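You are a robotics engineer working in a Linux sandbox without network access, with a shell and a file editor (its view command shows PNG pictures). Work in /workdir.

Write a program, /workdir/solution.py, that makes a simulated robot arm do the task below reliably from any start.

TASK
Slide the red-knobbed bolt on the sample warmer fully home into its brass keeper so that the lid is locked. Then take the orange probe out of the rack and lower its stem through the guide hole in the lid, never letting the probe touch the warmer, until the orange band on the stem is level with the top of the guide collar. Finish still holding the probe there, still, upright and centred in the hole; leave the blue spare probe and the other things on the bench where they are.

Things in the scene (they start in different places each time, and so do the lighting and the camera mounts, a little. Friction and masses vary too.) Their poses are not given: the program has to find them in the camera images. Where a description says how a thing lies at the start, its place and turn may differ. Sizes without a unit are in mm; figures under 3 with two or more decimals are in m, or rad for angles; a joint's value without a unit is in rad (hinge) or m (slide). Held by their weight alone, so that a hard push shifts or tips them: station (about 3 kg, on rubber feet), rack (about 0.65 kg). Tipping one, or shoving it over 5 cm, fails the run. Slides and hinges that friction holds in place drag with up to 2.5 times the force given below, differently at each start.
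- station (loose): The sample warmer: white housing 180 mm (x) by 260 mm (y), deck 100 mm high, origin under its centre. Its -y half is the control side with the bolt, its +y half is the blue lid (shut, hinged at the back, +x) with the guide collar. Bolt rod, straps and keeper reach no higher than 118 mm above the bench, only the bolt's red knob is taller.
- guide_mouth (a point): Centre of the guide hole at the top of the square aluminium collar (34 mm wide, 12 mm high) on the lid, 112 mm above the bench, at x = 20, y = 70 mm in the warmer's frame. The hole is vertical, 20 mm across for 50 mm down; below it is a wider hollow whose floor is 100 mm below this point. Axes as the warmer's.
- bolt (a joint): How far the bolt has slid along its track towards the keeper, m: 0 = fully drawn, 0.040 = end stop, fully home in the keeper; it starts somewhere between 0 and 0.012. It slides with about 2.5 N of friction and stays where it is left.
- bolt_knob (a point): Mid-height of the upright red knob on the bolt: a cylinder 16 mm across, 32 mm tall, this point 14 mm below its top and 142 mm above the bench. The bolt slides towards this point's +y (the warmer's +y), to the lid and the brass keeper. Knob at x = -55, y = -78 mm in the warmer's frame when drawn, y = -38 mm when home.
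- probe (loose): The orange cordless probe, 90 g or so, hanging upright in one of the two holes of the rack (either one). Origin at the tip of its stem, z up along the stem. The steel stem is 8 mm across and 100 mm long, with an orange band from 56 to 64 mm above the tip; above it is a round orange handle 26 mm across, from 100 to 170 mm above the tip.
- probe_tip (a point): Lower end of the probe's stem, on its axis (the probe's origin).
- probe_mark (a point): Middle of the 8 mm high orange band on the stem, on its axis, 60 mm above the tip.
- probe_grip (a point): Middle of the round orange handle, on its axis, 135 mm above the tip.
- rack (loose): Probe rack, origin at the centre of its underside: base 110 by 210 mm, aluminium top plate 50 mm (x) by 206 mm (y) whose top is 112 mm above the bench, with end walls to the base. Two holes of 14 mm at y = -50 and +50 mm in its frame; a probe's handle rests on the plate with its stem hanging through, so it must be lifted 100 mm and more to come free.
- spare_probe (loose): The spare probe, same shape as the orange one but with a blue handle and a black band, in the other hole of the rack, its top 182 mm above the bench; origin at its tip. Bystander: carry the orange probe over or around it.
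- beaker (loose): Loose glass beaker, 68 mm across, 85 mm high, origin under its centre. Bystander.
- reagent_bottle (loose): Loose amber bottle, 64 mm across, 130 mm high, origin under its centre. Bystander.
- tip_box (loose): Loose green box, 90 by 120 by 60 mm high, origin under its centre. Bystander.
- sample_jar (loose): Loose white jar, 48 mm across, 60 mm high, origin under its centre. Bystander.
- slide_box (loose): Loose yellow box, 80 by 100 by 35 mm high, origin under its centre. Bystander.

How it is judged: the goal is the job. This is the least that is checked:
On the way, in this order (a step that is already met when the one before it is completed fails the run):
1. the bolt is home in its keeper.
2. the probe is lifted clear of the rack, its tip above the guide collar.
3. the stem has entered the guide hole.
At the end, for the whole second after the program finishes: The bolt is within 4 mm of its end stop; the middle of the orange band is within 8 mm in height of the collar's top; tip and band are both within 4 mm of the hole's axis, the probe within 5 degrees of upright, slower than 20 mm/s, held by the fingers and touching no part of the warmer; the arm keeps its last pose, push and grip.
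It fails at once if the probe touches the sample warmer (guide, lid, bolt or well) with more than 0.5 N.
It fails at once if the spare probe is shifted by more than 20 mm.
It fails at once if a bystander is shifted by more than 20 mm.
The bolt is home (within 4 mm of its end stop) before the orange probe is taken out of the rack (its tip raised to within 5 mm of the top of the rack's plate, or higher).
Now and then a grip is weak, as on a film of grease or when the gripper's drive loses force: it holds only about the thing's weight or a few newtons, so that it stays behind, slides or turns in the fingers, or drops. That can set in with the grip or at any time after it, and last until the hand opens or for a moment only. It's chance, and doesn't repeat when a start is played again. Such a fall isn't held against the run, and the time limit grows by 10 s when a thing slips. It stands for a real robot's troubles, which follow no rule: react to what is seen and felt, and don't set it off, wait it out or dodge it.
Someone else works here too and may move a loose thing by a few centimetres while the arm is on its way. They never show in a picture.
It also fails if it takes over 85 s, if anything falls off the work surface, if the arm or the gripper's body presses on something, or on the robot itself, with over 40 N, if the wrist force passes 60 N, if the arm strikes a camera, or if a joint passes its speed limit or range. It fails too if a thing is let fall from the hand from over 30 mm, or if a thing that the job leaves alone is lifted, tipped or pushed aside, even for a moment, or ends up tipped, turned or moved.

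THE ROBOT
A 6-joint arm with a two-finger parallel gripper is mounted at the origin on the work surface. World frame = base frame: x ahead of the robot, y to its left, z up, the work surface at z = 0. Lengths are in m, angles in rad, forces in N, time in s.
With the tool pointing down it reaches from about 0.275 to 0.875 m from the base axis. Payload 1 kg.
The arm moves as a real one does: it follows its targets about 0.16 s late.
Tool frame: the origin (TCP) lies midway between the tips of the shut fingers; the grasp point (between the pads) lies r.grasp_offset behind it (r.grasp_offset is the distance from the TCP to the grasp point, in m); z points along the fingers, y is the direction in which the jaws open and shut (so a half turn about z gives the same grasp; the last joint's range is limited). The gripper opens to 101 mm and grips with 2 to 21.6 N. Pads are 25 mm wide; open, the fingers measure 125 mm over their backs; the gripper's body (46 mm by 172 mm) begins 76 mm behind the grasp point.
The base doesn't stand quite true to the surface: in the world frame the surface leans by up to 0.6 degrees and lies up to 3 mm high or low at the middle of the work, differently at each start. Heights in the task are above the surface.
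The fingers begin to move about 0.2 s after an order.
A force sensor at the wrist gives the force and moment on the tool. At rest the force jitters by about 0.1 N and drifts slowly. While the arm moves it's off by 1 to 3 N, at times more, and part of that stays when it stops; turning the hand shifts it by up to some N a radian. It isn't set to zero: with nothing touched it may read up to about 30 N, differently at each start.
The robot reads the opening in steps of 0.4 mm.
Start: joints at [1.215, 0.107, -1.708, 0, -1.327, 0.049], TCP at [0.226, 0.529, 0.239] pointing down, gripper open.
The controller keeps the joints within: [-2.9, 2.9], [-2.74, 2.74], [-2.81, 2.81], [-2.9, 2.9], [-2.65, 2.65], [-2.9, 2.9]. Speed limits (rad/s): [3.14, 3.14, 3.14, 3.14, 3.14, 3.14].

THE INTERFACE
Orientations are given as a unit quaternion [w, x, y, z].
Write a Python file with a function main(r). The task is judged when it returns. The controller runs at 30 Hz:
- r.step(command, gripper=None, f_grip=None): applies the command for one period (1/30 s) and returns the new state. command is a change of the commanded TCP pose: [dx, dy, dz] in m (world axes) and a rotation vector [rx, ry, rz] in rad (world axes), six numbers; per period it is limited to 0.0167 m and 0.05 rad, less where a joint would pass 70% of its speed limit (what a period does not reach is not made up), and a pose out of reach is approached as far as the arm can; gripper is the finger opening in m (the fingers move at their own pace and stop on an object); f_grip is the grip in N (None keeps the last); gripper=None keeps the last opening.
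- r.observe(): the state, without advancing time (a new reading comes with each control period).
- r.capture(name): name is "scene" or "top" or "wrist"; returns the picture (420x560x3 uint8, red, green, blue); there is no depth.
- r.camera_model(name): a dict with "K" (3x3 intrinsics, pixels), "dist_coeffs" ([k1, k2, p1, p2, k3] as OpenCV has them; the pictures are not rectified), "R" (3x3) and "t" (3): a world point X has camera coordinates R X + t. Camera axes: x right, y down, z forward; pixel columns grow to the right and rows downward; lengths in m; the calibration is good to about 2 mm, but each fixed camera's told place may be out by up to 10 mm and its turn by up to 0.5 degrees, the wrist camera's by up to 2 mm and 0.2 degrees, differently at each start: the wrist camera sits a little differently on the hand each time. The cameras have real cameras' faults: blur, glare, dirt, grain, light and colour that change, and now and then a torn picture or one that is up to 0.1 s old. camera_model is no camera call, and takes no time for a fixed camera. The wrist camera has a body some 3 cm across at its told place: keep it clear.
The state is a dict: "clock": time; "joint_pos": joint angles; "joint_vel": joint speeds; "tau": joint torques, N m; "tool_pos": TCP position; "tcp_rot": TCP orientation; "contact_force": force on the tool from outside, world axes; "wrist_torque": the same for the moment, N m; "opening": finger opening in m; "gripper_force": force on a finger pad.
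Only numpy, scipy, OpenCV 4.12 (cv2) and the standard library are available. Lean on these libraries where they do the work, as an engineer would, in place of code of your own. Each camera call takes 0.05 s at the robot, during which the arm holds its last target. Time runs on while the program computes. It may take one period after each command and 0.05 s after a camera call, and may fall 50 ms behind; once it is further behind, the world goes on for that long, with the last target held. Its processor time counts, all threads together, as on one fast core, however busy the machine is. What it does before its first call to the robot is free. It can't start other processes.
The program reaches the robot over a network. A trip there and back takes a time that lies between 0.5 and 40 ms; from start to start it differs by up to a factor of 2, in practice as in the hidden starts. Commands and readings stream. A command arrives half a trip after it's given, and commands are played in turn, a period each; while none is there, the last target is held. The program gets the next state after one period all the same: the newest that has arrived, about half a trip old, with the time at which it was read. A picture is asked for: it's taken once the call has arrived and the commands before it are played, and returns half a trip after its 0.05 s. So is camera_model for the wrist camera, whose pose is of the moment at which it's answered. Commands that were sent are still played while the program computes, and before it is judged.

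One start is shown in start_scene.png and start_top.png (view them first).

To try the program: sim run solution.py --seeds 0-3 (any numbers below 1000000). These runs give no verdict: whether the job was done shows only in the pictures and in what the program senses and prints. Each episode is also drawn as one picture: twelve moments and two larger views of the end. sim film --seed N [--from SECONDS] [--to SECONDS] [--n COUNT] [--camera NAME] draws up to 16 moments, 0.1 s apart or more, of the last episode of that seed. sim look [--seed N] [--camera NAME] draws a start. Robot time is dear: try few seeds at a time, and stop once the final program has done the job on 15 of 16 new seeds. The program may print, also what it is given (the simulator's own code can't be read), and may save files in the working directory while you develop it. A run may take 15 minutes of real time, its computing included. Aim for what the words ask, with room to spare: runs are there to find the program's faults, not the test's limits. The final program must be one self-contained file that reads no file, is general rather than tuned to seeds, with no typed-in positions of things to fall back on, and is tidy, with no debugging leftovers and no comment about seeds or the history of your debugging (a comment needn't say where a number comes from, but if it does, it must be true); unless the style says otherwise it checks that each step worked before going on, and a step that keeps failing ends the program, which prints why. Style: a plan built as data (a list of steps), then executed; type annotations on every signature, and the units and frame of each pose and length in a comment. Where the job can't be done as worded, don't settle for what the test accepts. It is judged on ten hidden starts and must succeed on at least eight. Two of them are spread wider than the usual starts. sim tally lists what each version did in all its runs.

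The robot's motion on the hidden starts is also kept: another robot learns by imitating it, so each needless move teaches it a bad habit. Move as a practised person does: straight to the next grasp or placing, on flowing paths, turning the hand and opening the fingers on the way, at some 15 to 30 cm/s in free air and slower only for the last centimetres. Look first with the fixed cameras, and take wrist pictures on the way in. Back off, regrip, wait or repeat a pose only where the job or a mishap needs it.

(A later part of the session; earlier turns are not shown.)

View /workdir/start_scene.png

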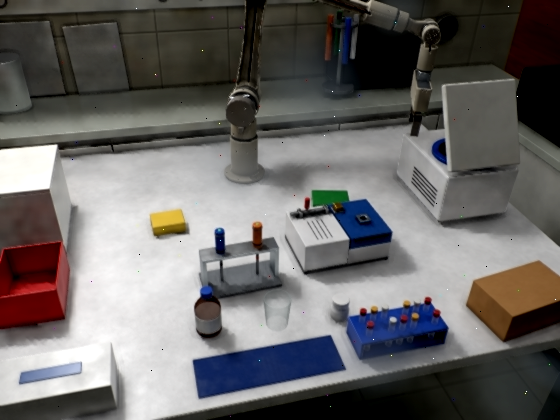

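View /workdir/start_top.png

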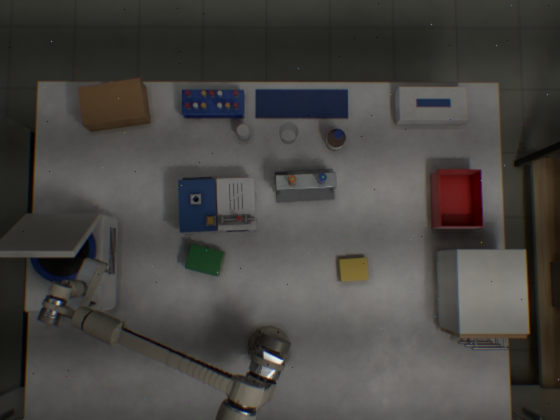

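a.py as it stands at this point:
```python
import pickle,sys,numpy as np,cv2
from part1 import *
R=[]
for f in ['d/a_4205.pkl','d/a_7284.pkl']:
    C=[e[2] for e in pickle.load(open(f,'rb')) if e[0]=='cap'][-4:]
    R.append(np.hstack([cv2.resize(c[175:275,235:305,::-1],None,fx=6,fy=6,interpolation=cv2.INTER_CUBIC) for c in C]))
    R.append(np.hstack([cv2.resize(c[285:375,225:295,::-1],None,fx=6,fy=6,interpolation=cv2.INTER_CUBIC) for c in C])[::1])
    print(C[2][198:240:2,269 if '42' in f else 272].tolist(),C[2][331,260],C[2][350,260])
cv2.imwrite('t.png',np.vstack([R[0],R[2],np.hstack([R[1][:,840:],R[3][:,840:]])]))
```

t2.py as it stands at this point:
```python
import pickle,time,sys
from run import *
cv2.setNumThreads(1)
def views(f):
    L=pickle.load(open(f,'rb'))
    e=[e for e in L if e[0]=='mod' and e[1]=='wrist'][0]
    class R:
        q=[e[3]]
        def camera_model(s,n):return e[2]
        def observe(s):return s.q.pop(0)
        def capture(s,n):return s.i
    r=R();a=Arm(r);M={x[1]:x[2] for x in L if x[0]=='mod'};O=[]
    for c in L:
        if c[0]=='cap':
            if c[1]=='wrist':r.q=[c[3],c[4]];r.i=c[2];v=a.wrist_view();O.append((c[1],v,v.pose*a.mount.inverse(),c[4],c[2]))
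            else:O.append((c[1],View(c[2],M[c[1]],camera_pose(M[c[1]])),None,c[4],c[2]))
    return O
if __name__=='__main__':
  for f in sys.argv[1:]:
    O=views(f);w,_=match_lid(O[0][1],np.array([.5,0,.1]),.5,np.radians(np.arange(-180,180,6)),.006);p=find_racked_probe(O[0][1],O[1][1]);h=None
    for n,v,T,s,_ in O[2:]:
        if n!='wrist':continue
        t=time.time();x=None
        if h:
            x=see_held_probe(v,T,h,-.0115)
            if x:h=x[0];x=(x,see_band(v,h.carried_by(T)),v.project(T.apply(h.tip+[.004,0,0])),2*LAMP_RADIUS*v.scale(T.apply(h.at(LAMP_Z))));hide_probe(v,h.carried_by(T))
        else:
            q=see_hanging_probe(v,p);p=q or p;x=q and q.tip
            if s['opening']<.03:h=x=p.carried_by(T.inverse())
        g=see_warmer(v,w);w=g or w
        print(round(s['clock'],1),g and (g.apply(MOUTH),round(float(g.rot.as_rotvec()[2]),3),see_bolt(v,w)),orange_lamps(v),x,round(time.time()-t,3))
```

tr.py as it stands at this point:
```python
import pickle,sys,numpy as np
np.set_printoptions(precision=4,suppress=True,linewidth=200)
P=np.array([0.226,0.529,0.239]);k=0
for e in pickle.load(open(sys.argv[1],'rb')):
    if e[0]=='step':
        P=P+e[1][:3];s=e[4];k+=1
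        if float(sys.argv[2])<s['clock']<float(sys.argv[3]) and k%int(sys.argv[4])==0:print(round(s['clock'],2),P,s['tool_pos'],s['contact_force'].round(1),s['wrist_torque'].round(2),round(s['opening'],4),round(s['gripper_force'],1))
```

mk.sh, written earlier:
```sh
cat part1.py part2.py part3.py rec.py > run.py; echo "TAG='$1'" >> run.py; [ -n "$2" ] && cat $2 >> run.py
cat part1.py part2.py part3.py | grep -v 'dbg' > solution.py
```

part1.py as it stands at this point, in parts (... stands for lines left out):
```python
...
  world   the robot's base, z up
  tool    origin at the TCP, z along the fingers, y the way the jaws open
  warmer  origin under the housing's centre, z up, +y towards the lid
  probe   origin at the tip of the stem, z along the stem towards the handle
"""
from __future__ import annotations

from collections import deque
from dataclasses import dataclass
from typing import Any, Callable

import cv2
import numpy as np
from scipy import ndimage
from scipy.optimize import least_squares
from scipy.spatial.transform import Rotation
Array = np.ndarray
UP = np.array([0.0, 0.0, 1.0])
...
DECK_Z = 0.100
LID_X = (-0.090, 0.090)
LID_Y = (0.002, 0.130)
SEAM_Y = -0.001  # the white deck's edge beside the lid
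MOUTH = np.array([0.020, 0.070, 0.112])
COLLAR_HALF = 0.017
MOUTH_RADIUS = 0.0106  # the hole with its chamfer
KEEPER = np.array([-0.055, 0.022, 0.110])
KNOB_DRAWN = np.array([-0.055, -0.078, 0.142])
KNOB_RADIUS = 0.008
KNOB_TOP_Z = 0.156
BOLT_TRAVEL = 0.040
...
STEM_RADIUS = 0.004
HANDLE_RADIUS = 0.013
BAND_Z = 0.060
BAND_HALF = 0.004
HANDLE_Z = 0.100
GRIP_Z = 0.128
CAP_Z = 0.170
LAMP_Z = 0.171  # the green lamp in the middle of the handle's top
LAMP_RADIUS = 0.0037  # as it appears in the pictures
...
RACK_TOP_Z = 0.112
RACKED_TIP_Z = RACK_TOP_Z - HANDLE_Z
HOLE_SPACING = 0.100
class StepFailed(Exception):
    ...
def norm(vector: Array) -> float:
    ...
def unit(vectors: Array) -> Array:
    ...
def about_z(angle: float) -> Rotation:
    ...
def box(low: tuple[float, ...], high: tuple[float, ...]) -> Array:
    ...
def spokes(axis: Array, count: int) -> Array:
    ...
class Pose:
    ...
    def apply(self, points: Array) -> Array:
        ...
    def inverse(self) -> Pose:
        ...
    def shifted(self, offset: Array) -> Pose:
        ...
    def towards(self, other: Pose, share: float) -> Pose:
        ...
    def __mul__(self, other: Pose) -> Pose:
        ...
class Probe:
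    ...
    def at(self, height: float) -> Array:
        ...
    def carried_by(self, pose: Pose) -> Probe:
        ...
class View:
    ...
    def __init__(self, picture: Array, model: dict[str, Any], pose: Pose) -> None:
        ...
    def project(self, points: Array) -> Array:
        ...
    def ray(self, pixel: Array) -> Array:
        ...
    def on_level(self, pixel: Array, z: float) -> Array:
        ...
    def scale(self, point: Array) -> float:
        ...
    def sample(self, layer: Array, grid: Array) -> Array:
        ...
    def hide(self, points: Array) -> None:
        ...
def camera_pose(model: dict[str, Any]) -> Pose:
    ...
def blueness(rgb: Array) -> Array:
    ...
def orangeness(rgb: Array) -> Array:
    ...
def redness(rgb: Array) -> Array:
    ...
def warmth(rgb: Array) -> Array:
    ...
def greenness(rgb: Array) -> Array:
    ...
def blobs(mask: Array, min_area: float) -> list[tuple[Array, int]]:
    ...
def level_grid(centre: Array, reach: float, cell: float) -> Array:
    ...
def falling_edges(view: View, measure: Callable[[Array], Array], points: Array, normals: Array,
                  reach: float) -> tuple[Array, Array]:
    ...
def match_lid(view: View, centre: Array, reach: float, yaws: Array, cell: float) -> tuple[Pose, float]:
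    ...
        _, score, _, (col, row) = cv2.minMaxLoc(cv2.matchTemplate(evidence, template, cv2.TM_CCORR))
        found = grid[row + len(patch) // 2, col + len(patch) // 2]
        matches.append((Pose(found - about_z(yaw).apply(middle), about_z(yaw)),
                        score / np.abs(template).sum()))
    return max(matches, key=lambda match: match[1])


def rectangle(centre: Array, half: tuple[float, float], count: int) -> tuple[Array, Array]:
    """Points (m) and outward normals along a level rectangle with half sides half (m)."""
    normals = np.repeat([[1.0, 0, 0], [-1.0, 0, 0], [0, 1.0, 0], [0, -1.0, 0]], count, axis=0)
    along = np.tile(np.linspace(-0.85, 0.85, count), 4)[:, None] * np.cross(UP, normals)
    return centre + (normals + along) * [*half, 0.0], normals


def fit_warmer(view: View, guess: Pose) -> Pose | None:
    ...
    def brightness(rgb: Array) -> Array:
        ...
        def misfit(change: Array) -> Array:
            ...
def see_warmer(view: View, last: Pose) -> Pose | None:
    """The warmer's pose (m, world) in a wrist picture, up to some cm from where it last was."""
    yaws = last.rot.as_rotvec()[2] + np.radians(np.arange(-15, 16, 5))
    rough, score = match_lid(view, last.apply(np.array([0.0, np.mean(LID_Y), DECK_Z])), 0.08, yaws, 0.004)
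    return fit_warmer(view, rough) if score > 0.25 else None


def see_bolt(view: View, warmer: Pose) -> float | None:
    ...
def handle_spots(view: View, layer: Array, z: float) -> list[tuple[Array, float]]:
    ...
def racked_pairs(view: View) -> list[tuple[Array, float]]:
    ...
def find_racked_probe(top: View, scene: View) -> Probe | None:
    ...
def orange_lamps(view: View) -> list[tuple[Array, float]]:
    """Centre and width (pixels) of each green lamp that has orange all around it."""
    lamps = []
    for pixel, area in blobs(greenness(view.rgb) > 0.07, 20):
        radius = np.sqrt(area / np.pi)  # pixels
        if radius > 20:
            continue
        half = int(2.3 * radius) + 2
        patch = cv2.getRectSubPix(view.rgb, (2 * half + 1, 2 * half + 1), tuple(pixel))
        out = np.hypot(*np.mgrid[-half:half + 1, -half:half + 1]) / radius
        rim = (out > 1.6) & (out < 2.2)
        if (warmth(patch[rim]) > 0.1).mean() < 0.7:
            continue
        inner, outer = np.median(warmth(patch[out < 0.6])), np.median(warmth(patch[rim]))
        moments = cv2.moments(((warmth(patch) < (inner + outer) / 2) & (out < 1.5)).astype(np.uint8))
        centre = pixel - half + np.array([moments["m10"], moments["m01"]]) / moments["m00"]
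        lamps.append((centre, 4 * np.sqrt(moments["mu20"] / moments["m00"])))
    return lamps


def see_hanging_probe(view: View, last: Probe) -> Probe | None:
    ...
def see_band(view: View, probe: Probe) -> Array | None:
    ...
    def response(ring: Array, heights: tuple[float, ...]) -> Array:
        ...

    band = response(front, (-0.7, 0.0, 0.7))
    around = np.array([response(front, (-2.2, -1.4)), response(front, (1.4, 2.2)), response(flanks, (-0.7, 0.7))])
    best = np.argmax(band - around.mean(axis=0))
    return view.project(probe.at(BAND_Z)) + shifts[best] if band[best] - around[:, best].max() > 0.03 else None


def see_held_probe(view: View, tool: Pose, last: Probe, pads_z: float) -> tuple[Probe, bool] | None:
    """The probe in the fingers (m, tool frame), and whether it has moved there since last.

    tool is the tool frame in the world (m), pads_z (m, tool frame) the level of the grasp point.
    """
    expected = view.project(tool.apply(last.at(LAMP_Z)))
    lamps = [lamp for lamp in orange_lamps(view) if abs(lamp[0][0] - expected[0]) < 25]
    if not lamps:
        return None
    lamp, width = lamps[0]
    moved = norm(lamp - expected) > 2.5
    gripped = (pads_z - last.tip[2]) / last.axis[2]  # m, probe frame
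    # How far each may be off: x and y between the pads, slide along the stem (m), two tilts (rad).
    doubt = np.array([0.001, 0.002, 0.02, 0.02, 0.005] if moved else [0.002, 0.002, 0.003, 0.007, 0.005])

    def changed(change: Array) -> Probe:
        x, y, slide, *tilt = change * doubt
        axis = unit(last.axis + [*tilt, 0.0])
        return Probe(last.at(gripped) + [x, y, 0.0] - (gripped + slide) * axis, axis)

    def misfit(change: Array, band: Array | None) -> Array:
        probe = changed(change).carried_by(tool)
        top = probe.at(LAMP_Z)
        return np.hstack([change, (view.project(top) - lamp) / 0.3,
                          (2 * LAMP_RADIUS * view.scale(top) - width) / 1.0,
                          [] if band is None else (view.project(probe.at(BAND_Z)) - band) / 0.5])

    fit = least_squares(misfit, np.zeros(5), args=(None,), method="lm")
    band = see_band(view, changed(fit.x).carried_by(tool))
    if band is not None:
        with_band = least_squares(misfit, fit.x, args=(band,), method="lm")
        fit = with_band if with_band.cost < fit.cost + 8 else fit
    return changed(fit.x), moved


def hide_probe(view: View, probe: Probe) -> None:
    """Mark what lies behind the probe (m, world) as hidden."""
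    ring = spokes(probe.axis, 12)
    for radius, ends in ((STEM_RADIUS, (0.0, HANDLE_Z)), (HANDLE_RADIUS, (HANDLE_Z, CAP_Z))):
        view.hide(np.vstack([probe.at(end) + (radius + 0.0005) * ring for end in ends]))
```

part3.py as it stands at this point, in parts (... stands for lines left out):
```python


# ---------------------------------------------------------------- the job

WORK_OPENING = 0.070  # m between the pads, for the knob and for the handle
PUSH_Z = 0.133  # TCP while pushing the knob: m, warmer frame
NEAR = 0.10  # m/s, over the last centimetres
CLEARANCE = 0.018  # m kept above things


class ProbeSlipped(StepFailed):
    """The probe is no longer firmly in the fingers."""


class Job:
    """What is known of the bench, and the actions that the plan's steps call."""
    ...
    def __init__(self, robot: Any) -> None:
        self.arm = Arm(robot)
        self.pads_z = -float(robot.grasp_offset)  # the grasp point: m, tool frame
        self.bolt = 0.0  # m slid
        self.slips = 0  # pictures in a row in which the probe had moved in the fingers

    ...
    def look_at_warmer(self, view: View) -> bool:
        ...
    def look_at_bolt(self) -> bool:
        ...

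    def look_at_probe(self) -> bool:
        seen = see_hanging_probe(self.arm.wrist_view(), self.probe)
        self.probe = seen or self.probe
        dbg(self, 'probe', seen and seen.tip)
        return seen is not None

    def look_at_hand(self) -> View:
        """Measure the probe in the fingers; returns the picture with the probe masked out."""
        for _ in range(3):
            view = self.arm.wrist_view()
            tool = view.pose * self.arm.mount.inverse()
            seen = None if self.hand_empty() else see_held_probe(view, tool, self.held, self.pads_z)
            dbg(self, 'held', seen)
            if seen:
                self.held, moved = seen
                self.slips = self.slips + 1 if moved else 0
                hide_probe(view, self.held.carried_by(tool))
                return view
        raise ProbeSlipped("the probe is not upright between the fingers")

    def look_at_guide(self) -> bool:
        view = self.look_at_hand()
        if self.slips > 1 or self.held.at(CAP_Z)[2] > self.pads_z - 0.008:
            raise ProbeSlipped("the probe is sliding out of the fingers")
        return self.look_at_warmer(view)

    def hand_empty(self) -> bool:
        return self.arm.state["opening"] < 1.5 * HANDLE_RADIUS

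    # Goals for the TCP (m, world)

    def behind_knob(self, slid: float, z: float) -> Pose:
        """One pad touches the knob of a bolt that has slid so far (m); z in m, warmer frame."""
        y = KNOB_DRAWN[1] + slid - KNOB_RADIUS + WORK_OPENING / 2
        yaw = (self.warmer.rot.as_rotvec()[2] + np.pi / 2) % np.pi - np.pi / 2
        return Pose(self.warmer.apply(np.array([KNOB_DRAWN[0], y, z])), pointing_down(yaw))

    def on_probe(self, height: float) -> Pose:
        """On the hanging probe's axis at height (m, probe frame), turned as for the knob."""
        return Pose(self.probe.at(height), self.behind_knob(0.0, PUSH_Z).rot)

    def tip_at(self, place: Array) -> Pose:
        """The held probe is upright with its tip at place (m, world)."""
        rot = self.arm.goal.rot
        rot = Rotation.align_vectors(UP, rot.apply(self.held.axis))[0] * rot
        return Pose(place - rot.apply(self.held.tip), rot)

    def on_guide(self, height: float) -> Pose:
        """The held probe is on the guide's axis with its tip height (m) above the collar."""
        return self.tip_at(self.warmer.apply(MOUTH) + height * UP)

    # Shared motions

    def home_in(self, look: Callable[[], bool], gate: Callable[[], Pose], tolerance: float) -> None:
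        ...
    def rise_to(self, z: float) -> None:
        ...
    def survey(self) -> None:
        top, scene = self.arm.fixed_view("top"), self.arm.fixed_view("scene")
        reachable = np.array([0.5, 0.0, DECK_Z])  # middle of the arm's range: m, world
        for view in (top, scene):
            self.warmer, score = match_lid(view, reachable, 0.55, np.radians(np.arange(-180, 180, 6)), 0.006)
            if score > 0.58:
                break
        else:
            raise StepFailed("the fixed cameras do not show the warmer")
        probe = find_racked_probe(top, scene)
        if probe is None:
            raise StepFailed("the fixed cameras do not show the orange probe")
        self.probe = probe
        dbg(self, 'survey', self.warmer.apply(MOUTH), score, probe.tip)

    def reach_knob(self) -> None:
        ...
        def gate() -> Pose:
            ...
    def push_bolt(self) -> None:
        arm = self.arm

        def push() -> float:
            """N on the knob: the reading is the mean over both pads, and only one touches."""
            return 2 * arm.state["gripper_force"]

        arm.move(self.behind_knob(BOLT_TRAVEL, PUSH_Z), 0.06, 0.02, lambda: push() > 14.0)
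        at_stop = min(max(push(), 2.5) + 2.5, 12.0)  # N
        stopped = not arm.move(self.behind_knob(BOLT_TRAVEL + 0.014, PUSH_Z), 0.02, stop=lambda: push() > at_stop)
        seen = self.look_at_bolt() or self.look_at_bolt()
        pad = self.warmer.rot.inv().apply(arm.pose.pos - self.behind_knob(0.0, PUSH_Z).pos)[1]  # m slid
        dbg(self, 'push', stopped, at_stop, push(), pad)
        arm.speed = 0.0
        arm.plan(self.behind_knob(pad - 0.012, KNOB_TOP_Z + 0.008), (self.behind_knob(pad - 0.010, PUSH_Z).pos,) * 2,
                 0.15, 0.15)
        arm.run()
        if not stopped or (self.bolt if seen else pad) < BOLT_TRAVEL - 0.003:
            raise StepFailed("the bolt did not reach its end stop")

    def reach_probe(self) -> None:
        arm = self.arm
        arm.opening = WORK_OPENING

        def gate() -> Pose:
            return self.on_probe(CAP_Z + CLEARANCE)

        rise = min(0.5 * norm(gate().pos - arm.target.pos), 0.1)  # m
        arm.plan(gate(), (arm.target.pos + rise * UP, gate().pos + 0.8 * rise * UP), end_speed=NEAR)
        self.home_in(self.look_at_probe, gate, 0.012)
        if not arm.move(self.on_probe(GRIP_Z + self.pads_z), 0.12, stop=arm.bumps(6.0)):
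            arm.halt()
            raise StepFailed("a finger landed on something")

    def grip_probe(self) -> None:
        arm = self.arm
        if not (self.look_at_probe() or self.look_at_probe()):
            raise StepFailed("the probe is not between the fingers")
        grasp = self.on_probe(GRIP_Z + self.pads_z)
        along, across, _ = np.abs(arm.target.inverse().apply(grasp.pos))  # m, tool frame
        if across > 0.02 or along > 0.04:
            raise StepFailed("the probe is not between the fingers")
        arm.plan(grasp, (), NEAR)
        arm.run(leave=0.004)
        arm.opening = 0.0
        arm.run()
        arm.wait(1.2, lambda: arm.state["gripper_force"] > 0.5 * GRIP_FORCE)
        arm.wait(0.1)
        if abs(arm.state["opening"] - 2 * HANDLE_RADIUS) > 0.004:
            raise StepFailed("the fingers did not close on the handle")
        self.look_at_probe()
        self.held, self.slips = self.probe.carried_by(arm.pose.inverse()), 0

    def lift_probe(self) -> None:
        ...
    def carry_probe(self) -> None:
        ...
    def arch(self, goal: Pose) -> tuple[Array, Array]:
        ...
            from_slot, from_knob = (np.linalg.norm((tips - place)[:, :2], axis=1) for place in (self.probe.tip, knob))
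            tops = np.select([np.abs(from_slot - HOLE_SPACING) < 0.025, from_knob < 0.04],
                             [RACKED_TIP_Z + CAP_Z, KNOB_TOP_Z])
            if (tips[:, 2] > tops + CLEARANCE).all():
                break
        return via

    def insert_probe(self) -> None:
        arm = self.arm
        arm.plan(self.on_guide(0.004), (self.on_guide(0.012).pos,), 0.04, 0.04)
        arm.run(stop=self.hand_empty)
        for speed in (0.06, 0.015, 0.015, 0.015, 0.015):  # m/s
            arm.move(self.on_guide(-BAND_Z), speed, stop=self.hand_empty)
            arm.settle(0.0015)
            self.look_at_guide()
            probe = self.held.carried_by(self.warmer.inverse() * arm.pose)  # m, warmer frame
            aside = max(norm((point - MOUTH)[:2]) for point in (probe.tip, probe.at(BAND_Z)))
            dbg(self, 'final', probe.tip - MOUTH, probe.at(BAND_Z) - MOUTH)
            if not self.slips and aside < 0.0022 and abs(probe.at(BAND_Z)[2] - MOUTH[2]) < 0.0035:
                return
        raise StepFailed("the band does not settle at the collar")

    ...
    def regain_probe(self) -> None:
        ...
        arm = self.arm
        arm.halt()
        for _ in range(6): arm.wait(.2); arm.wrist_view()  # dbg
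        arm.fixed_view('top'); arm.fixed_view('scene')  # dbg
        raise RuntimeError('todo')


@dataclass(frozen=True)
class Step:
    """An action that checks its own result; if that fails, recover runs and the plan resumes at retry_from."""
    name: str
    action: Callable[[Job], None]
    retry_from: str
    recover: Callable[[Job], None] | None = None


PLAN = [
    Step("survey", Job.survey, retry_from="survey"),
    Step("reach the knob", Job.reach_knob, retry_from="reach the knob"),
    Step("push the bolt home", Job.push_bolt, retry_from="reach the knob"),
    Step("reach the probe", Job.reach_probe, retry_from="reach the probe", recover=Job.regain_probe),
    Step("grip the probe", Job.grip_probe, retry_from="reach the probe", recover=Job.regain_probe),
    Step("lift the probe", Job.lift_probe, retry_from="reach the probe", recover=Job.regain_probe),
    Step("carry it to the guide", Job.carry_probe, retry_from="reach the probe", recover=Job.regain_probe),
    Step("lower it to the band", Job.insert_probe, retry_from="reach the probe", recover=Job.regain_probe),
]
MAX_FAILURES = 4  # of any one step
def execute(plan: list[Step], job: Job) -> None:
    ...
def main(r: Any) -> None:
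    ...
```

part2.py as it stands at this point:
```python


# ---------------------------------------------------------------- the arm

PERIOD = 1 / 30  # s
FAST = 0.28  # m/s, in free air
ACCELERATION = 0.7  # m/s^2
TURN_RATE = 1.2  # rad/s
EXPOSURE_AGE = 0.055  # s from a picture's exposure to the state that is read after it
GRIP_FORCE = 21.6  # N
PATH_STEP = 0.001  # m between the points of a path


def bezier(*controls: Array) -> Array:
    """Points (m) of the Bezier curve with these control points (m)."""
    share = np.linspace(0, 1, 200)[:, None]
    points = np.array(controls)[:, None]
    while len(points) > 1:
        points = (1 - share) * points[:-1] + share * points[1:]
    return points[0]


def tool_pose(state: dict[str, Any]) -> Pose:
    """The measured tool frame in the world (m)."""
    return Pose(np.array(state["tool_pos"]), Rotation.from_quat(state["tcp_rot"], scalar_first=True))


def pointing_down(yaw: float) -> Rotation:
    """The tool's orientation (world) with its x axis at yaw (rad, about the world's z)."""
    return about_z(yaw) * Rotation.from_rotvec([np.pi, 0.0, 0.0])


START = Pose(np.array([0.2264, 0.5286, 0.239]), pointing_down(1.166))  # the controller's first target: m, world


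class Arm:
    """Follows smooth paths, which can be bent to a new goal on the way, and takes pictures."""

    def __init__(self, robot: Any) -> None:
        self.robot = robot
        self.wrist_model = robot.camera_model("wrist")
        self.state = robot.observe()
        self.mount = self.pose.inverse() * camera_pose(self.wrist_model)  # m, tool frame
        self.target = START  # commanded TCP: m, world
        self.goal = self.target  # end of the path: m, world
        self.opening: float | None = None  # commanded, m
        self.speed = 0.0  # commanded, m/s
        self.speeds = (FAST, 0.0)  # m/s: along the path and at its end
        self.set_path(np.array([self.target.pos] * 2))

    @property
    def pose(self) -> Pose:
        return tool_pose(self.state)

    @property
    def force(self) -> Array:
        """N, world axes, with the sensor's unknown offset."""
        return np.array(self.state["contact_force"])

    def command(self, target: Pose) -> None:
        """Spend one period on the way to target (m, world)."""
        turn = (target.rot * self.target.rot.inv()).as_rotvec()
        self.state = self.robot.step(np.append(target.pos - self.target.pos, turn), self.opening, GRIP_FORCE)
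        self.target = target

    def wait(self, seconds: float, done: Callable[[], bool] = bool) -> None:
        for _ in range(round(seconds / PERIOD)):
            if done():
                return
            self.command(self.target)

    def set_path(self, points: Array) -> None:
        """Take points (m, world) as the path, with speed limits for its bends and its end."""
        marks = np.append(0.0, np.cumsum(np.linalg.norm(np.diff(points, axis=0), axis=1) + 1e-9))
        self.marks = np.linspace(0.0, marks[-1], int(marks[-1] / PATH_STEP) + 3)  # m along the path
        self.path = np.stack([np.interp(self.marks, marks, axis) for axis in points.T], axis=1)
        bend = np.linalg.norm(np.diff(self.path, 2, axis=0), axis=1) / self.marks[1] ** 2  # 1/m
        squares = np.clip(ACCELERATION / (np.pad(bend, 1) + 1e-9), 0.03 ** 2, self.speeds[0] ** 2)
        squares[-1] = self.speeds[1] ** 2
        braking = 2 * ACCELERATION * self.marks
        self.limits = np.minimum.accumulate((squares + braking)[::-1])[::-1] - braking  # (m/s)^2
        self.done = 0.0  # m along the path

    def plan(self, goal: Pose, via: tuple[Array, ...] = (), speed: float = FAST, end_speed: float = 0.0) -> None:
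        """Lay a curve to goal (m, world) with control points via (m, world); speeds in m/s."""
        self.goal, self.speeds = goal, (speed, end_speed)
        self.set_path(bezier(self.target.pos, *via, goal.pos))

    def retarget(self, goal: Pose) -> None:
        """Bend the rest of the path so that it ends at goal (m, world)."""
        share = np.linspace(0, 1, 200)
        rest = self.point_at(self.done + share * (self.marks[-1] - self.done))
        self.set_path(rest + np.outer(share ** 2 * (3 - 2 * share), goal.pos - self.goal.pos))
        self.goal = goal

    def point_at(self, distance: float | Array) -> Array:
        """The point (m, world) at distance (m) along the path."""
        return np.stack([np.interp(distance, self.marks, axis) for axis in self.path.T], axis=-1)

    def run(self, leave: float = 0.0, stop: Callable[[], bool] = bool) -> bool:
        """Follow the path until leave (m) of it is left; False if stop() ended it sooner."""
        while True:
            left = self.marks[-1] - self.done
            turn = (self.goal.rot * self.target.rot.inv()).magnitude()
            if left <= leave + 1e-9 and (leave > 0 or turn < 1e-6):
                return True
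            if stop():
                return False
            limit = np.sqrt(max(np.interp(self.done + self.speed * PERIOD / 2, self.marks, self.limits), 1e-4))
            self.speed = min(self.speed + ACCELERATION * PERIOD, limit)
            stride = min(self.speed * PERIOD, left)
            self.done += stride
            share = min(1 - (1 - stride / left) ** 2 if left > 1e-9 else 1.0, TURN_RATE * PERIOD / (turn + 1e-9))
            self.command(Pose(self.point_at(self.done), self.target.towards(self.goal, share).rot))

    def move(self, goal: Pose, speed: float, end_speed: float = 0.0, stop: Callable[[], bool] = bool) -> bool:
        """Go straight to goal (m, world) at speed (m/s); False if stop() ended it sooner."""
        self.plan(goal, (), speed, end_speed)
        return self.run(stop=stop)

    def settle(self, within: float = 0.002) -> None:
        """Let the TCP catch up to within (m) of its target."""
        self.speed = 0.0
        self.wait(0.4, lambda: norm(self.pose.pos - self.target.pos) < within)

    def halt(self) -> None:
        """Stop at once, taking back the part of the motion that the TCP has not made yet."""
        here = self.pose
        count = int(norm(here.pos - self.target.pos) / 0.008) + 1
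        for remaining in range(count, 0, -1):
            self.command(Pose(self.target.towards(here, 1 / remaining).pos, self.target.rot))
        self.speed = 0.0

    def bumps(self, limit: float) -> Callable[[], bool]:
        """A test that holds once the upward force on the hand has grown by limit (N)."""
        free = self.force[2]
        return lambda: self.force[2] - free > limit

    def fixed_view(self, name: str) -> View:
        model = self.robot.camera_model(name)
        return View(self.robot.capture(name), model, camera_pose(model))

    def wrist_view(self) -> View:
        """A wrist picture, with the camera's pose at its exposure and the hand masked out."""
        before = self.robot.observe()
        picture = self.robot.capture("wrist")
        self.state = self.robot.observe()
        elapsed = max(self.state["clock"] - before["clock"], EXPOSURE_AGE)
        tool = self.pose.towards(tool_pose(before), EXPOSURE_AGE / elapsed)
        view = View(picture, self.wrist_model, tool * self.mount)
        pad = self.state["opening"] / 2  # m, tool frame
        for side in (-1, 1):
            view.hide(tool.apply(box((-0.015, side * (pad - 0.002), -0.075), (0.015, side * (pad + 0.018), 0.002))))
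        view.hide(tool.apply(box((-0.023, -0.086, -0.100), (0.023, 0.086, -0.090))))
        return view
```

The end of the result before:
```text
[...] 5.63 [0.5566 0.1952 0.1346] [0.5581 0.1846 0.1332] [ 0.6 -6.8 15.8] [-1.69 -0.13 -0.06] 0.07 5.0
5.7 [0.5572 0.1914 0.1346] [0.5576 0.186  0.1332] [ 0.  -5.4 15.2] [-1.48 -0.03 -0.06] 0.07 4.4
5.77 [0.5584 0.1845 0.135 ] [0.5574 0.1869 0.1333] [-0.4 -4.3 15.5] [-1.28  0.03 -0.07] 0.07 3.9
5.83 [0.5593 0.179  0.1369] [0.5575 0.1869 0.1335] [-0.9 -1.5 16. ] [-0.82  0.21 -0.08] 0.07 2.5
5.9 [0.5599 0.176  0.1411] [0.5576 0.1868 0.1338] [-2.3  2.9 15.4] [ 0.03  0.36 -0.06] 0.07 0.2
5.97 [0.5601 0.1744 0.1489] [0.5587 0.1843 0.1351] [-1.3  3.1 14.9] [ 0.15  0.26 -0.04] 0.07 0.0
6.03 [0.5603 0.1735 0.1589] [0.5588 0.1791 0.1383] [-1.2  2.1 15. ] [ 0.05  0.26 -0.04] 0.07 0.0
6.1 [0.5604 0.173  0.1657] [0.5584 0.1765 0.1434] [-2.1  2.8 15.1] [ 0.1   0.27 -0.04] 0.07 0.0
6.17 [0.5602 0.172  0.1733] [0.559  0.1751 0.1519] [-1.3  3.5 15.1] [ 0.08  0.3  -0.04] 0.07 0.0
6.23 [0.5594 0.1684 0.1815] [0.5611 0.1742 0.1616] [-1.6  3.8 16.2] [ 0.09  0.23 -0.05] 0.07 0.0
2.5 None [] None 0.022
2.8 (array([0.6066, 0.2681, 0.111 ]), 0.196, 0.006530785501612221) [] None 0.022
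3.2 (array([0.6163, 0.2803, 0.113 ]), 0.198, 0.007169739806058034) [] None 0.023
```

```bash
cd /workdir; python3 - <<'E'
def rep(s,a,b):
    assert a in s,a
    return s.replace(a,b)
def cut(s,a,b,new):
    i=s.index(a);j=s.index(b,i);return s[:i]+new+s[j:]
s=open('part1.py').read()
s=rep(s,"    return fit_warmer(view, rough) if score > 0.25 else None","    return (fit_warmer(view, rough) if score > 0.25 else None) or fit_warmer(view, last)")
s=cut(s,"def see_held_probe","    expected = view",'''@dataclass(frozen=True)
class Hold:
    """What a picture shows of the probe in the fingers."""
    probe: Probe  # m, tool frame
    moved: bool  # since the picture before
    band_seen: bool  # without the band, a slide and a tilt look alike


def see_held_probe(view: View, tool: Pose, last: Probe, pads_z: float) -> Hold | None:
    """Fit the held probe to its lamp and band, starting from last (m, tool frame).

    tool is the tool frame in the world (m), pads_z (m, tool frame) the level of the grasp point.
    """
''')
s=rep(s,"0.02, 0.02, 0.005]","0.02, 0.03, 0.005]")
s=cut(s,"    band = see_band(view, changed","def hide_probe",'''    if abs(fit.x[1]) > 1:  # the pads allow no sideways shift, so the picture is faulty
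        return None
    band = see_band(view, changed(fit.x).carried_by(tool))
    if band is not None:
        with_band = least_squares(misfit, fit.x, args=(band,), method="lm")
        if with_band.cost < fit.cost + 8:
            return Hold(changed(with_band.x), moved, True)
    return Hold(changed(fit.x), moved, False)


''')
s=rep(s,'''        centre = pixel - half''','''        if moments["m00"] == 0:
            continue
        centre = pixel - half''')
open('part1.py','w').write(s)

s=open('part2.py').read()
s=cut(s,"    def retarget","    def point_at",'''    def retarget(self, goal: Pose, within: float = np.inf) -> None:
        """Bend the rest of the path, over no more than within (m), so that it ends at goal (m, world)."""
        ahead = np.linspace(0.0, max(self.marks[-1] - self.done, 1e-6), 400)  # m
        share = np.minimum(ahead / min(within, ahead[-1]), 1.0)
        shift = np.outer(share ** 2 * (3 - 2 * share), goal.pos - self.goal.pos)  # m, world
        self.set_path(self.point_at(self.done + ahead) + shift)
        self.goal = goal

''')
s=s.replace("Callable[[], bool] = bool","Callable[[], bool] = never")
s=rep(s,"def bezier(",'''def never() -> bool:
    return False


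def bezier(''')
open('part2.py','w').write(s)

s=open('part3.py').read()
s=rep(s,'''        self.slips = 0  # pictures in a row in which the probe had moved in the fingers
''','''        self.held_moved = False  # the last picture showed that the probe had moved in the fingers
        self.held_known = True  # its pose has been measured in full since it last moved
''')
s=rep(s,"CLEARANCE = 0.018  # m kept above things\n","CLEARANCE = 0.018  # m kept above things\nMAX_SLIDE = 0.020  # m that the probe may slide down in the fingers before it is gripped afresh\n")
s=cut(s,"    def look_at_hand","    # Goals",'''    def look_at_hand(self) -> View:
        """Measure the probe in the fingers; returns the picture with the probe masked out."""
        for _ in range(4):
            if not self.holding():
                raise ProbeSlipped("the probe has left the fingers")
            view = self.arm.wrist_view()
            tool = view.pose * self.arm.mount.inverse()
            hold = see_held_probe(view, tool, self.held, self.pads_z)
            dbg(self, 'held', hold)
            if hold:
                self.held, self.held_moved = hold.probe, hold.moved
                self.held_known = hold.band_seen or (self.held_known and not hold.moved)
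                hide_probe(view, self.held.carried_by(tool))
                return view
        raise ProbeSlipped("the probe is not upright between the fingers")

    def look_at_guide(self) -> bool:
        return self.look_at_warmer(self.look_at_hand())

    # Feeling and reckoning

    def holding(self) -> bool:
        return abs(self.arm.state["opening"] - 2 * HANDLE_RADIUS) < 0.004

    def grip_gives(self) -> bool:
        """The pad force sags while the handle slides, and the fingers shut once it is gone."""
        return self.arm.state["gripper_force"] < 0.75 * GRIP_FORCE or not self.holding()

    def slide(self) -> float:
        """How far (m) the probe has slid down in the fingers."""
        return self.held.at(GRIP_Z)[2] - self.pads_z

    def carried(self) -> Probe:
        """The held probe (m, world)."""
        return self.held.carried_by(self.arm.pose)

    def in_guide(self, probe: Probe) -> bool:
        """Whether the stem of probe (m, world) is in the guide hole."""
        offset = probe.tip - self.warmer.apply(MOUTH)  # m, world
        return norm(offset[:2]) < 0.015 and offset[2] < 0

''')
s=rep(s,"    # Steps\n",'''    def run_holding(self, leave: float, on_slip: Callable[[], None]) -> None:
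        """Run the path until leave (m) is left; when the grip gives, measure the probe and call on_slip."""
        arm = self.arm
        while not arm.run(leave, self.grip_gives):
            self.look_at_hand()
            self.look_at_hand()
            arm.speed = min(arm.speed, NEAR)
            on_slip()
            if self.grip_gives() and not self.held_moved:  # weak, but it holds
                arm.run(leave, lambda: not self.holding())

    # Steps
''')
s=cut(s,"        arm.move(self.behind_knob(BOLT_TRAVEL, PUSH_Z)","    def reach_probe",'''        def pushed() -> float:
            """How far (m) along the bolt's track the pad has come."""
            return self.warmer.rot.inv().apply(arm.pose.pos - self.behind_knob(0.0, PUSH_Z).pos)[1]

        def at_stop() -> bool:
            felt = pushed() > BOLT_TRAVEL - 0.005 and push() > friction + 1.0
            return felt or pushed() > BOLT_TRAVEL + 0.002 or push() > MAX_PUSH

        arm.move(self.behind_knob(BOLT_TRAVEL + 0.002, PUSH_Z), 0.06, 0.015, lambda: push() > MAX_PUSH)
        friction = max(push(), 2.5)  # N
        arm.move(self.behind_knob(BOLT_TRAVEL + 0.014, PUSH_Z), 0.015, stop=at_stop)
        reached = pushed()  # m
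        dbg(self, 'push', friction, push(), reached)
        arm.speed = 0.0
        unloaded = self.behind_knob(reached - 0.010, PUSH_Z).pos  # m, world
        arm.plan(self.behind_knob(reached - 0.012, KNOB_TOP_Z + 0.008), (unloaded, unloaded), 0.15, 0.15)
        arm.run(leave=arm.marks[-1] - 0.012)
        seen = self.look_at_bolt() or self.look_at_bolt()
        arm.run()
        # The pad's place is the cruder measure: it carries the camera's mounting error.
        if self.bolt < BOLT_TRAVEL - 0.002 if seen else reached < BOLT_TRAVEL - 0.004:
            raise StepFailed("the bolt did not reach its end stop")

''')
s=rep(s,"NEAR = 0.10 ","MAX_PUSH = 12.0  # N on the knob\nNEAR = 0.10 ")
s=cut(s,"        rise = min(0.5","        if not arm.move(self.on_probe(GRIP_Z",'''        distance = norm((gate().pos - arm.target.pos)[:2])  # m
        if distance > 0.012:
            if distance < 0.2:  # beside the rack, the fingers must first clear both handles
                self.rise_to(gate().pos[2])
            rise = min(0.5 * distance, 0.1)  # m
            arm.plan(gate(), (arm.target.pos + rise * UP, gate().pos + 0.8 * rise * UP), end_speed=NEAR)
            self.home_in(self.look_at_probe, gate, 0.015)
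''')
s=rep(s,'''        if abs(arm.state["opening"] - 2 * HANDLE_RADIUS) > 0.004:''','''        if not self.holding():''')
s=cut(s,"        self.held, self.slips =","    def arch(",'''        self.held, self.held_known = self.probe.carried_by(arm.pose.inverse()), True

    def lift_probe(self) -> None:
        arm = self.arm
        if self.in_guide(self.probe):
            return

        def check() -> None:
            if self.slide() > 0.01:
                raise ProbeSlipped("the probe lags behind the fingers")

        clear = arm.target.shifted((HANDLE_Z + CLEARANCE) * UP)  # m, world
        arm.move(arm.target.shifted(0.006 * UP), 0.03, 0.03)
        arm.plan(clear, (), 0.16, 0.16)
        self.run_holding(0.025, check)
        self.look_at_hand()
        check()
        self.run_holding(0.0, check)

    def carry_probe(self) -> None:
        arm = self.arm
        if self.in_guide(self.carried()):
            return

        def allow_for_slip() -> None:
            if self.slide() > MAX_SLIDE:
                raise ProbeSlipped("the probe is sliding out of the fingers")
            arm.retarget(self.on_guide(CLEARANCE), within=0.04)

        arm.plan(self.on_guide(CLEARANCE), self.arch(self.on_guide(CLEARANCE)))
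        self.run_holding(0.08, allow_for_slip)
        self.look_at_guide()
        for _ in range(4):
            arm.retarget(self.on_guide(CLEARANCE))
            self.run_holding(0.0, allow_for_slip)
            arm.settle()
            steady = self.look_at_guide() and self.held_known and not self.held_moved
            if steady and norm((self.on_guide(CLEARANCE).pos - arm.target.pos)[:2]) < 0.004:
                return
        if self.held_moved or not self.held_known:
            raise ProbeSlipped("the probe does not sit true in the fingers")
        raise StepFailed("the wrist camera gives no steady sight of the guide")

    def insert_probe(self) -> None:
        arm = self.arm

        def lower_to(height: float, speed: float, end_speed: float = 0.0) -> None:
            """Bring the tip to height (m) above the collar, centring it first; speeds in m/s."""
            def plan() -> None:
                goal = self.on_guide(height)
                drop = arm.target.pos[2] - goal.pos[2]  # m
                # The arm sways when it turns from sinking to rising, unless it does so slowly.
                arm.plan(goal, (goal.pos + 0.7 * drop * UP,), speed if drop > 0.003 else 0.015, end_speed)

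            plan()
            self.run_holding(0.0, plan)

        def in_place() -> bool:
            self.look_at_guide()
            probe = self.carried().carried_by(self.warmer.inverse())  # m, warmer frame
            aside = max(norm((point - MOUTH)[:2]) for point in (probe.tip, probe.at(BAND_Z)))  # m
            dbg(self, 'final', probe.tip - MOUTH, probe.at(BAND_Z) - MOUTH)
            return not self.held_moved and aside < 0.0022 and abs(probe.at(BAND_Z)[2] - MOUTH[2]) < 0.0035

        if not self.in_guide(self.carried()):
            lower_to(0.004, 0.04, 0.04)
        for _ in range(3):
            lower_to(-BAND_Z, 0.06)
            arm.settle(0.0015)
            if in_place():
                return
            arm.wait(0.3)  # a second picture tells a real offset or creep from a faulty picture
            if in_place():
                return
        raise StepFailed("the band does not settle at the collar")

''')
arch=s[s.index("    def arch("):s.index("    def insert_probe",s.index("    def arch("))]
s=cut(s,"    def arch(","def main(",'''    # Recoveries

    def carry_on(self) -> None:
        """Nothing needs undoing before the next try."""

    def find_warmer_again(self) -> None:
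        """If the warmer does not show from here, look from higher up, then with the scene camera."""
        if self.look_at_bolt():
            return
        self.rise_to(KNOB_TOP_Z + 0.1)
        self.arm.settle()
        if not self.look_at_bolt():
            self.warmer = find_warmer(self.arm.fixed_view("scene")) or self.warmer

    def change_viewpoint(self) -> None:
        """Swing the wrist camera around the held probe, out of any glare."""
        here = self.arm.target
        self.arm.move(Pose(here.pos + 0.04 * UP, about_z(0.4) * here.rot), NEAR)

    def put_back(self) -> None:
        """Hang the held probe in its hole in the rack again."""
        arm, slot = self.arm, self.probe.tip  # slot: m, world

        def dropped() -> bool:
            return not self.holding()

        if self.in_guide(self.probe):
            raise StepFailed("the probe keeps slipping in the guide")
        if self.in_guide(self.carried()):
            arm.move(self.on_guide(CLEARANCE), 0.025, stop=dropped)
        above = self.tip_at(slot + (HANDLE_Z + CLEARANCE) * UP)  # m, world
        if norm((self.carried().tip - slot)[:2]) > 0.006 and self.carried().tip[2] > RACK_TOP_Z:
            arm.plan(above, self.arch(above))
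            arm.run(stop=dropped)
            arm.settle()
        for miss in (0.0, 0.005, -0.005):  # m along the pads, where the tip is least well known
            offset = above.rot.apply([miss, 0.0, 0.0])  # m, world
            if miss:
                arm.move(above.shifted(offset), NEAR)
            bumps = arm.bumps(4.0)
            if arm.move(self.tip_at(slot + offset), 0.07, stop=lambda: bumps() or dropped()):
                arm.settle()
                return
            arm.halt()
            if dropped() or self.carried().tip[2] < slot[2] + 0.025:
                return
        raise StepFailed("the probe does not go back into the rack")

    def regain_probe(self) -> None:
        """Get the probe hanging in a hole and out of the fingers, and find it again."""
        arm = self.arm
        was_gripped = arm.opening == 0.0
        arm.settle(0.005)
        if self.holding():
            with suppress(ProbeSlipped):
                self.look_at_hand()
        if self.holding():
            self.put_back()
        arm.opening = WORK_OPENING
        arm.wait(1.2, lambda: arm.state["opening"] > 0.05)
        if was_gripped:
            self.find_released_probe()
        elif not self.look_at_probe():
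            self.rise_to(RACKED_TIP_Z + CAP_Z + 0.1)
            arm.settle()
            if not self.look_at_probe():
                self.probe = find_racked_probe(arm.fixed_view("top"), arm.fixed_view("scene")) or self.probe

    def find_released_probe(self) -> None:
        """Find the probe hanging in the rack or, having slipped into it, in the guide."""
        holes = (self.probe, Probe(self.warmer.apply(MOUTH) - HANDLE_Z * UP, UP))  # m, world
        for _ in range(3):
            view = self.arm.wrist_view()
            for hole in holes:
                seen = see_hanging_probe(view, hole)
                if seen and norm(seen.tip - hole.tip) < 0.02:
                    self.probe = seen
                    return
        self.arm.fixed_view('top'); self.arm.fixed_view('scene')  # dbg
        raise StepFailed("the probe has fallen and hangs in neither the rack nor the guide")


# ---------------------------------------------------------------- the plan

@dataclass(frozen=True)
class Retry:
    """After a failure: run recover, then resume the plan at the step of this name."""
    recover: Callable[[Job], None]
    resume_at: str


@dataclass(frozen=True)
class Step:
    """An action that checks its own result and raises StepFailed if that is wrong."""
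    name: str
    action: Callable[[Job], None]
    on_failure: Retry


REPUSH = Retry(Job.find_warmer_again, "reach the knob")
REGRIP = Retry(Job.regain_probe, "reach the probe")  # also follows a slip in any step
PLAN = [
    Step("survey the bench", Job.survey, Retry(Job.carry_on, "survey the bench")),
    Step("reach the knob", Job.reach_knob, REPUSH),
    Step("push the bolt home", Job.push_bolt, REPUSH),
    Step("reach the probe", Job.reach_probe, REGRIP),
    Step("grip the probe", Job.grip_probe, REGRIP),
    Step("lift it out", Job.lift_probe, REGRIP),
    Step("carry it to the guide", Job.carry_probe, Retry(Job.change_viewpoint, "carry it to the guide")),
    Step("lower it to the band", Job.insert_probe, Retry(Job.carry_on, "lower it to the band")),
]
MAX_FAILURES = 4  # of any one step


def execute(plan: list[Step], job: Job) -> None:
    names = [step.name for step in plan]
    failures = dict.fromkeys(names, 0)
    index = 0
    while index < len(plan):
        step = plan[index]
        try:
            step.action(job)
            index += 1
        except StepFailed as failure:
            failures[step.name] += 1
            if failures[step.name] == MAX_FAILURES:
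                raise StepFailed(f"'{step.name}' keeps failing: {failure}") from failure
            print(f"'{step.name}' failed: {failure}")
            retry = REGRIP if isinstance(failure, ProbeSlipped) else step.on_failure
            retry.recover(job)
            index = names.index(retry.resume_at)


''')
s=rep(s,"    def run_holding",arch+"    def run_holding")
s=cut(s,"        reachable = np.array","        dbg(self, 'survey'",'''        warmer, probe = find_warmer(top) or find_warmer(scene), find_racked_probe(top, scene)
        if warmer is None or probe is None:
            raise StepFailed(f"the fixed cameras do not show the {'orange probe' if warmer else 'warmer'}")
        self.warmer, self.probe = warmer, probe
''').replace("MOUTH), score, probe.tip","MOUTH), probe.tip")
open('part3.py','w').write(s)
s=open('part1.py').read()
s=rep(s,"from collections import deque","from contextlib import suppress")
s=rep(s,"def rectangle(",'''def find_warmer(view: View) -> Pose | None:
    """The warmer's rough pose (m, world) in a fixed camera's picture, anywhere in the arm's range."""
    middle_of_range = np.array([0.5, 0.0, DECK_Z])  # m, world
    pose, score = match_lid(view, middle_of_range, 0.55, np.radians(np.arange(-180, 180, 6)), 0.006)
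    return pose if score > 0.58 else None


def rectangle(''')
open('part1.py','w').write(s)
E
sh mk.sh d
cat > t3.py <<'E'
from t2 import *
import glob
T_=[]
for f in sys.argv[1:]:
    O=views(f);p=find_racked_probe(O[0][1],O[1][1]);h=None;o=[]
    w=find_warmer(O[0][1]);w2=find_warmer(O[1][1])
    v=O[0][1];v.hide(w.apply(box((-.12,-.15,.1),(.12,.15,.1))));other=match_lid(v,np.array([.5,0,.1]),.55,np.radians(np.arange(-180,180,6)),.006)[1]
    for n,v,T,s,im in O[2:]:
        if n!='wrist':continue
        if h:
            x=see_held_probe(v,T,h,-.0115);o.append(x and (int(x.moved),int(x.band_seen)))
            if x:h=x.probe
        else:
            p=see_hanging_probe(v,p) or p
            if s['opening']<.03:h=p.carried_by(T.inverse())
    print(f,o,w2 and round(norm(w2.pos-w.pos),3),round(other,2))
    T_.append(cv2.resize(im[190:255,237:302,::-1],None,fx=5,fy=5,interpolation=cv2.INTER_CUBIC))
while len(T_)%4:T_.append(T_[0]*0)
cv2.imwrite('t.png',np.vstack([np.hstack(T_[i:i+4]) for i in range(0,len(T_),4)]))
E
python3 t3.py d/[bc]_*; python3 tr.py d/c_8431.pkl 8.0 9.2 2
```

View /workdir/t.png

```text
d/b_0971.pkl [(0, 1), (0, 1), (0, 1), (0, 1)] 0.019 0.52
d/b_4205.pkl [(0, 1), (0, 1), (0, 1), (0, 1)] 0.025 0.53
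d/b_4860.pkl [(0, 1), (0, 1), (0, 1), (0, 1)] 0.022 0.52
d/b_7284.pkl [(0, 1), (0, 1), (0, 1), (0, 0)] 0.008 0.53
d/b_8117.pkl [(0, 1), (0, 1), (0, 1), (0, 1)] 0.027 0.52
d/b_8568.pkl [(0, 1), (0, 1), (0, 1), (0, 1)] 0.008 0.53
d/c_0526.pkl [(0, 1), (0, 1), (0, 1), (0, 1)] 0.008 0.52
d/c_2448.pkl [(0, 1), (0, 1), (0, 1), (0, 1), (0, 1)] 0.013 0.47
d/c_5102.pkl [(0, 1), (0, 1), (0, 1), (0, 1)] 0.008 0.53
d/c_5463.pkl [(0, 1), (0, 1), (1, 1), (0, 1), (0, 1)] 0.019 0.52
d/c_5514.pkl [(0, 1), (1, 1), (0, 1), (0, 1)] 0.031 0.52
d/c_5897.pkl [(0, 1), (0, 1), (0, 1), (0, 1)] 0.006 0.52
d/c_8063.pkl [(0, 1), (0, 1), (0, 1), (0, 1)] 0.013 0.53
d/c_8174.pkl [(0, 1), (0, 1), (0, 1), (0, 1)] 0.019 0.53
d/c_8431.pkl [(0, 1), (0, 1), (0, 1), (0, 1)] 0.035 0.53
d/c_8831.pkl [(0, 1), (0, 1), (0, 1), (0, 1)] 0.019 0.52
8.12 [ 0.511  -0.112   0.1295] [ 0.5115 -0.1125  0.1281] [  4.7 -18.7   2.1] [-0.41 -0.13 -0.25] 0.0256 21.6
8.19 [ 0.511  -0.112   0.1315] [ 0.5115 -0.1125  0.128 ] [  4.5 -18.8   2. ] [-0.4  -0.13 -0.26] 0.0256 21.6
8.26 [ 0.511  -0.112   0.1335] [ 0.5115 -0.1124  0.128 ] [  5.2 -19.2   1.1] [-0.43 -0.17 -0.25] 0.0256 21.6
8.32 [ 0.511  -0.112   0.1345] [ 0.51   -0.1121  0.1281] [  4.5 -18.9   0.1] [-0.43 -0.1  -0.26] 0.0256 21.6
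8.39 [ 0.511  -0.112   0.1388] [ 0.5093 -0.1121  0.1291] [  4.3 -18.6  -0. ] [-0.42 -0.1  -0.25] 0.0256 21.6
8.46 [ 0.511  -0.112   0.1463] [ 0.5098 -0.1122  0.1312] [  5.1 -18.7   0.2] [-0.43 -0.13 -0.24] 0.0256 21.6
8.53 [ 0.511  -0.112   0.1565] [ 0.5099 -0.1122  0.1343] [  4.7 -18.6   0.2] [-0.43 -0.15 -0.24] 0.0256 21.6
8.59 [ 0.511  -0.112   0.1672] [ 0.5096 -0.1121  0.1394] [  4.8 -18.2   0.5] [-0.43 -0.11 -0.25] 0.0256 21.6
8.66 [ 0.511  -0.112   0.1778] [ 0.51   -0.1121  0.1475] [  5.2 -18.5  -0.1] [-0.43 -0.11 -0.25] 0.0256 21.6
8.72 [ 0.511  -0.112   0.1885] [ 0.5111 -0.1124  0.1581] [  5.2 -19.4   0.2] [-0.43 -0.13 -0.24] 0.0256 21.6
8.79 [ 0.511  -0.112   0.1992] [ 0.512  -0.1125  0.1692] [  4.2 -19.5   0.9] [-0.42 -0.13 -0.24] 0.0256 21.6
8.86 [ 0.511  -0.112   0.2098] [ 0.512  -0.1126  0.1799] [  5.1 -18.8   0.7] [-0.42 -0.13 -0.25] 0.0256 21.6
8.93 [ 0.511  -0.112   0.2205] [ 0.5118 -0.1124  0.1902] [  4.3 -19.3   0.1] [-0.42 -0.11 -0.26] 0.0256 21.6
9.08 [ 0.511  -0.112   0.2312] [ 0.512  -0.1125  0.2154] [  4.5 -18.6   0.8] [-0.41 -0.09 -0.25] 0.0256 21.6
9.15 [ 0.511  -0.112   0.2418] [ 0.5134 -0.1129  0.2233] [  6.2 -19.2   1.5] [-0.43 -0.17 -0.25] 0.0256 21.6
```

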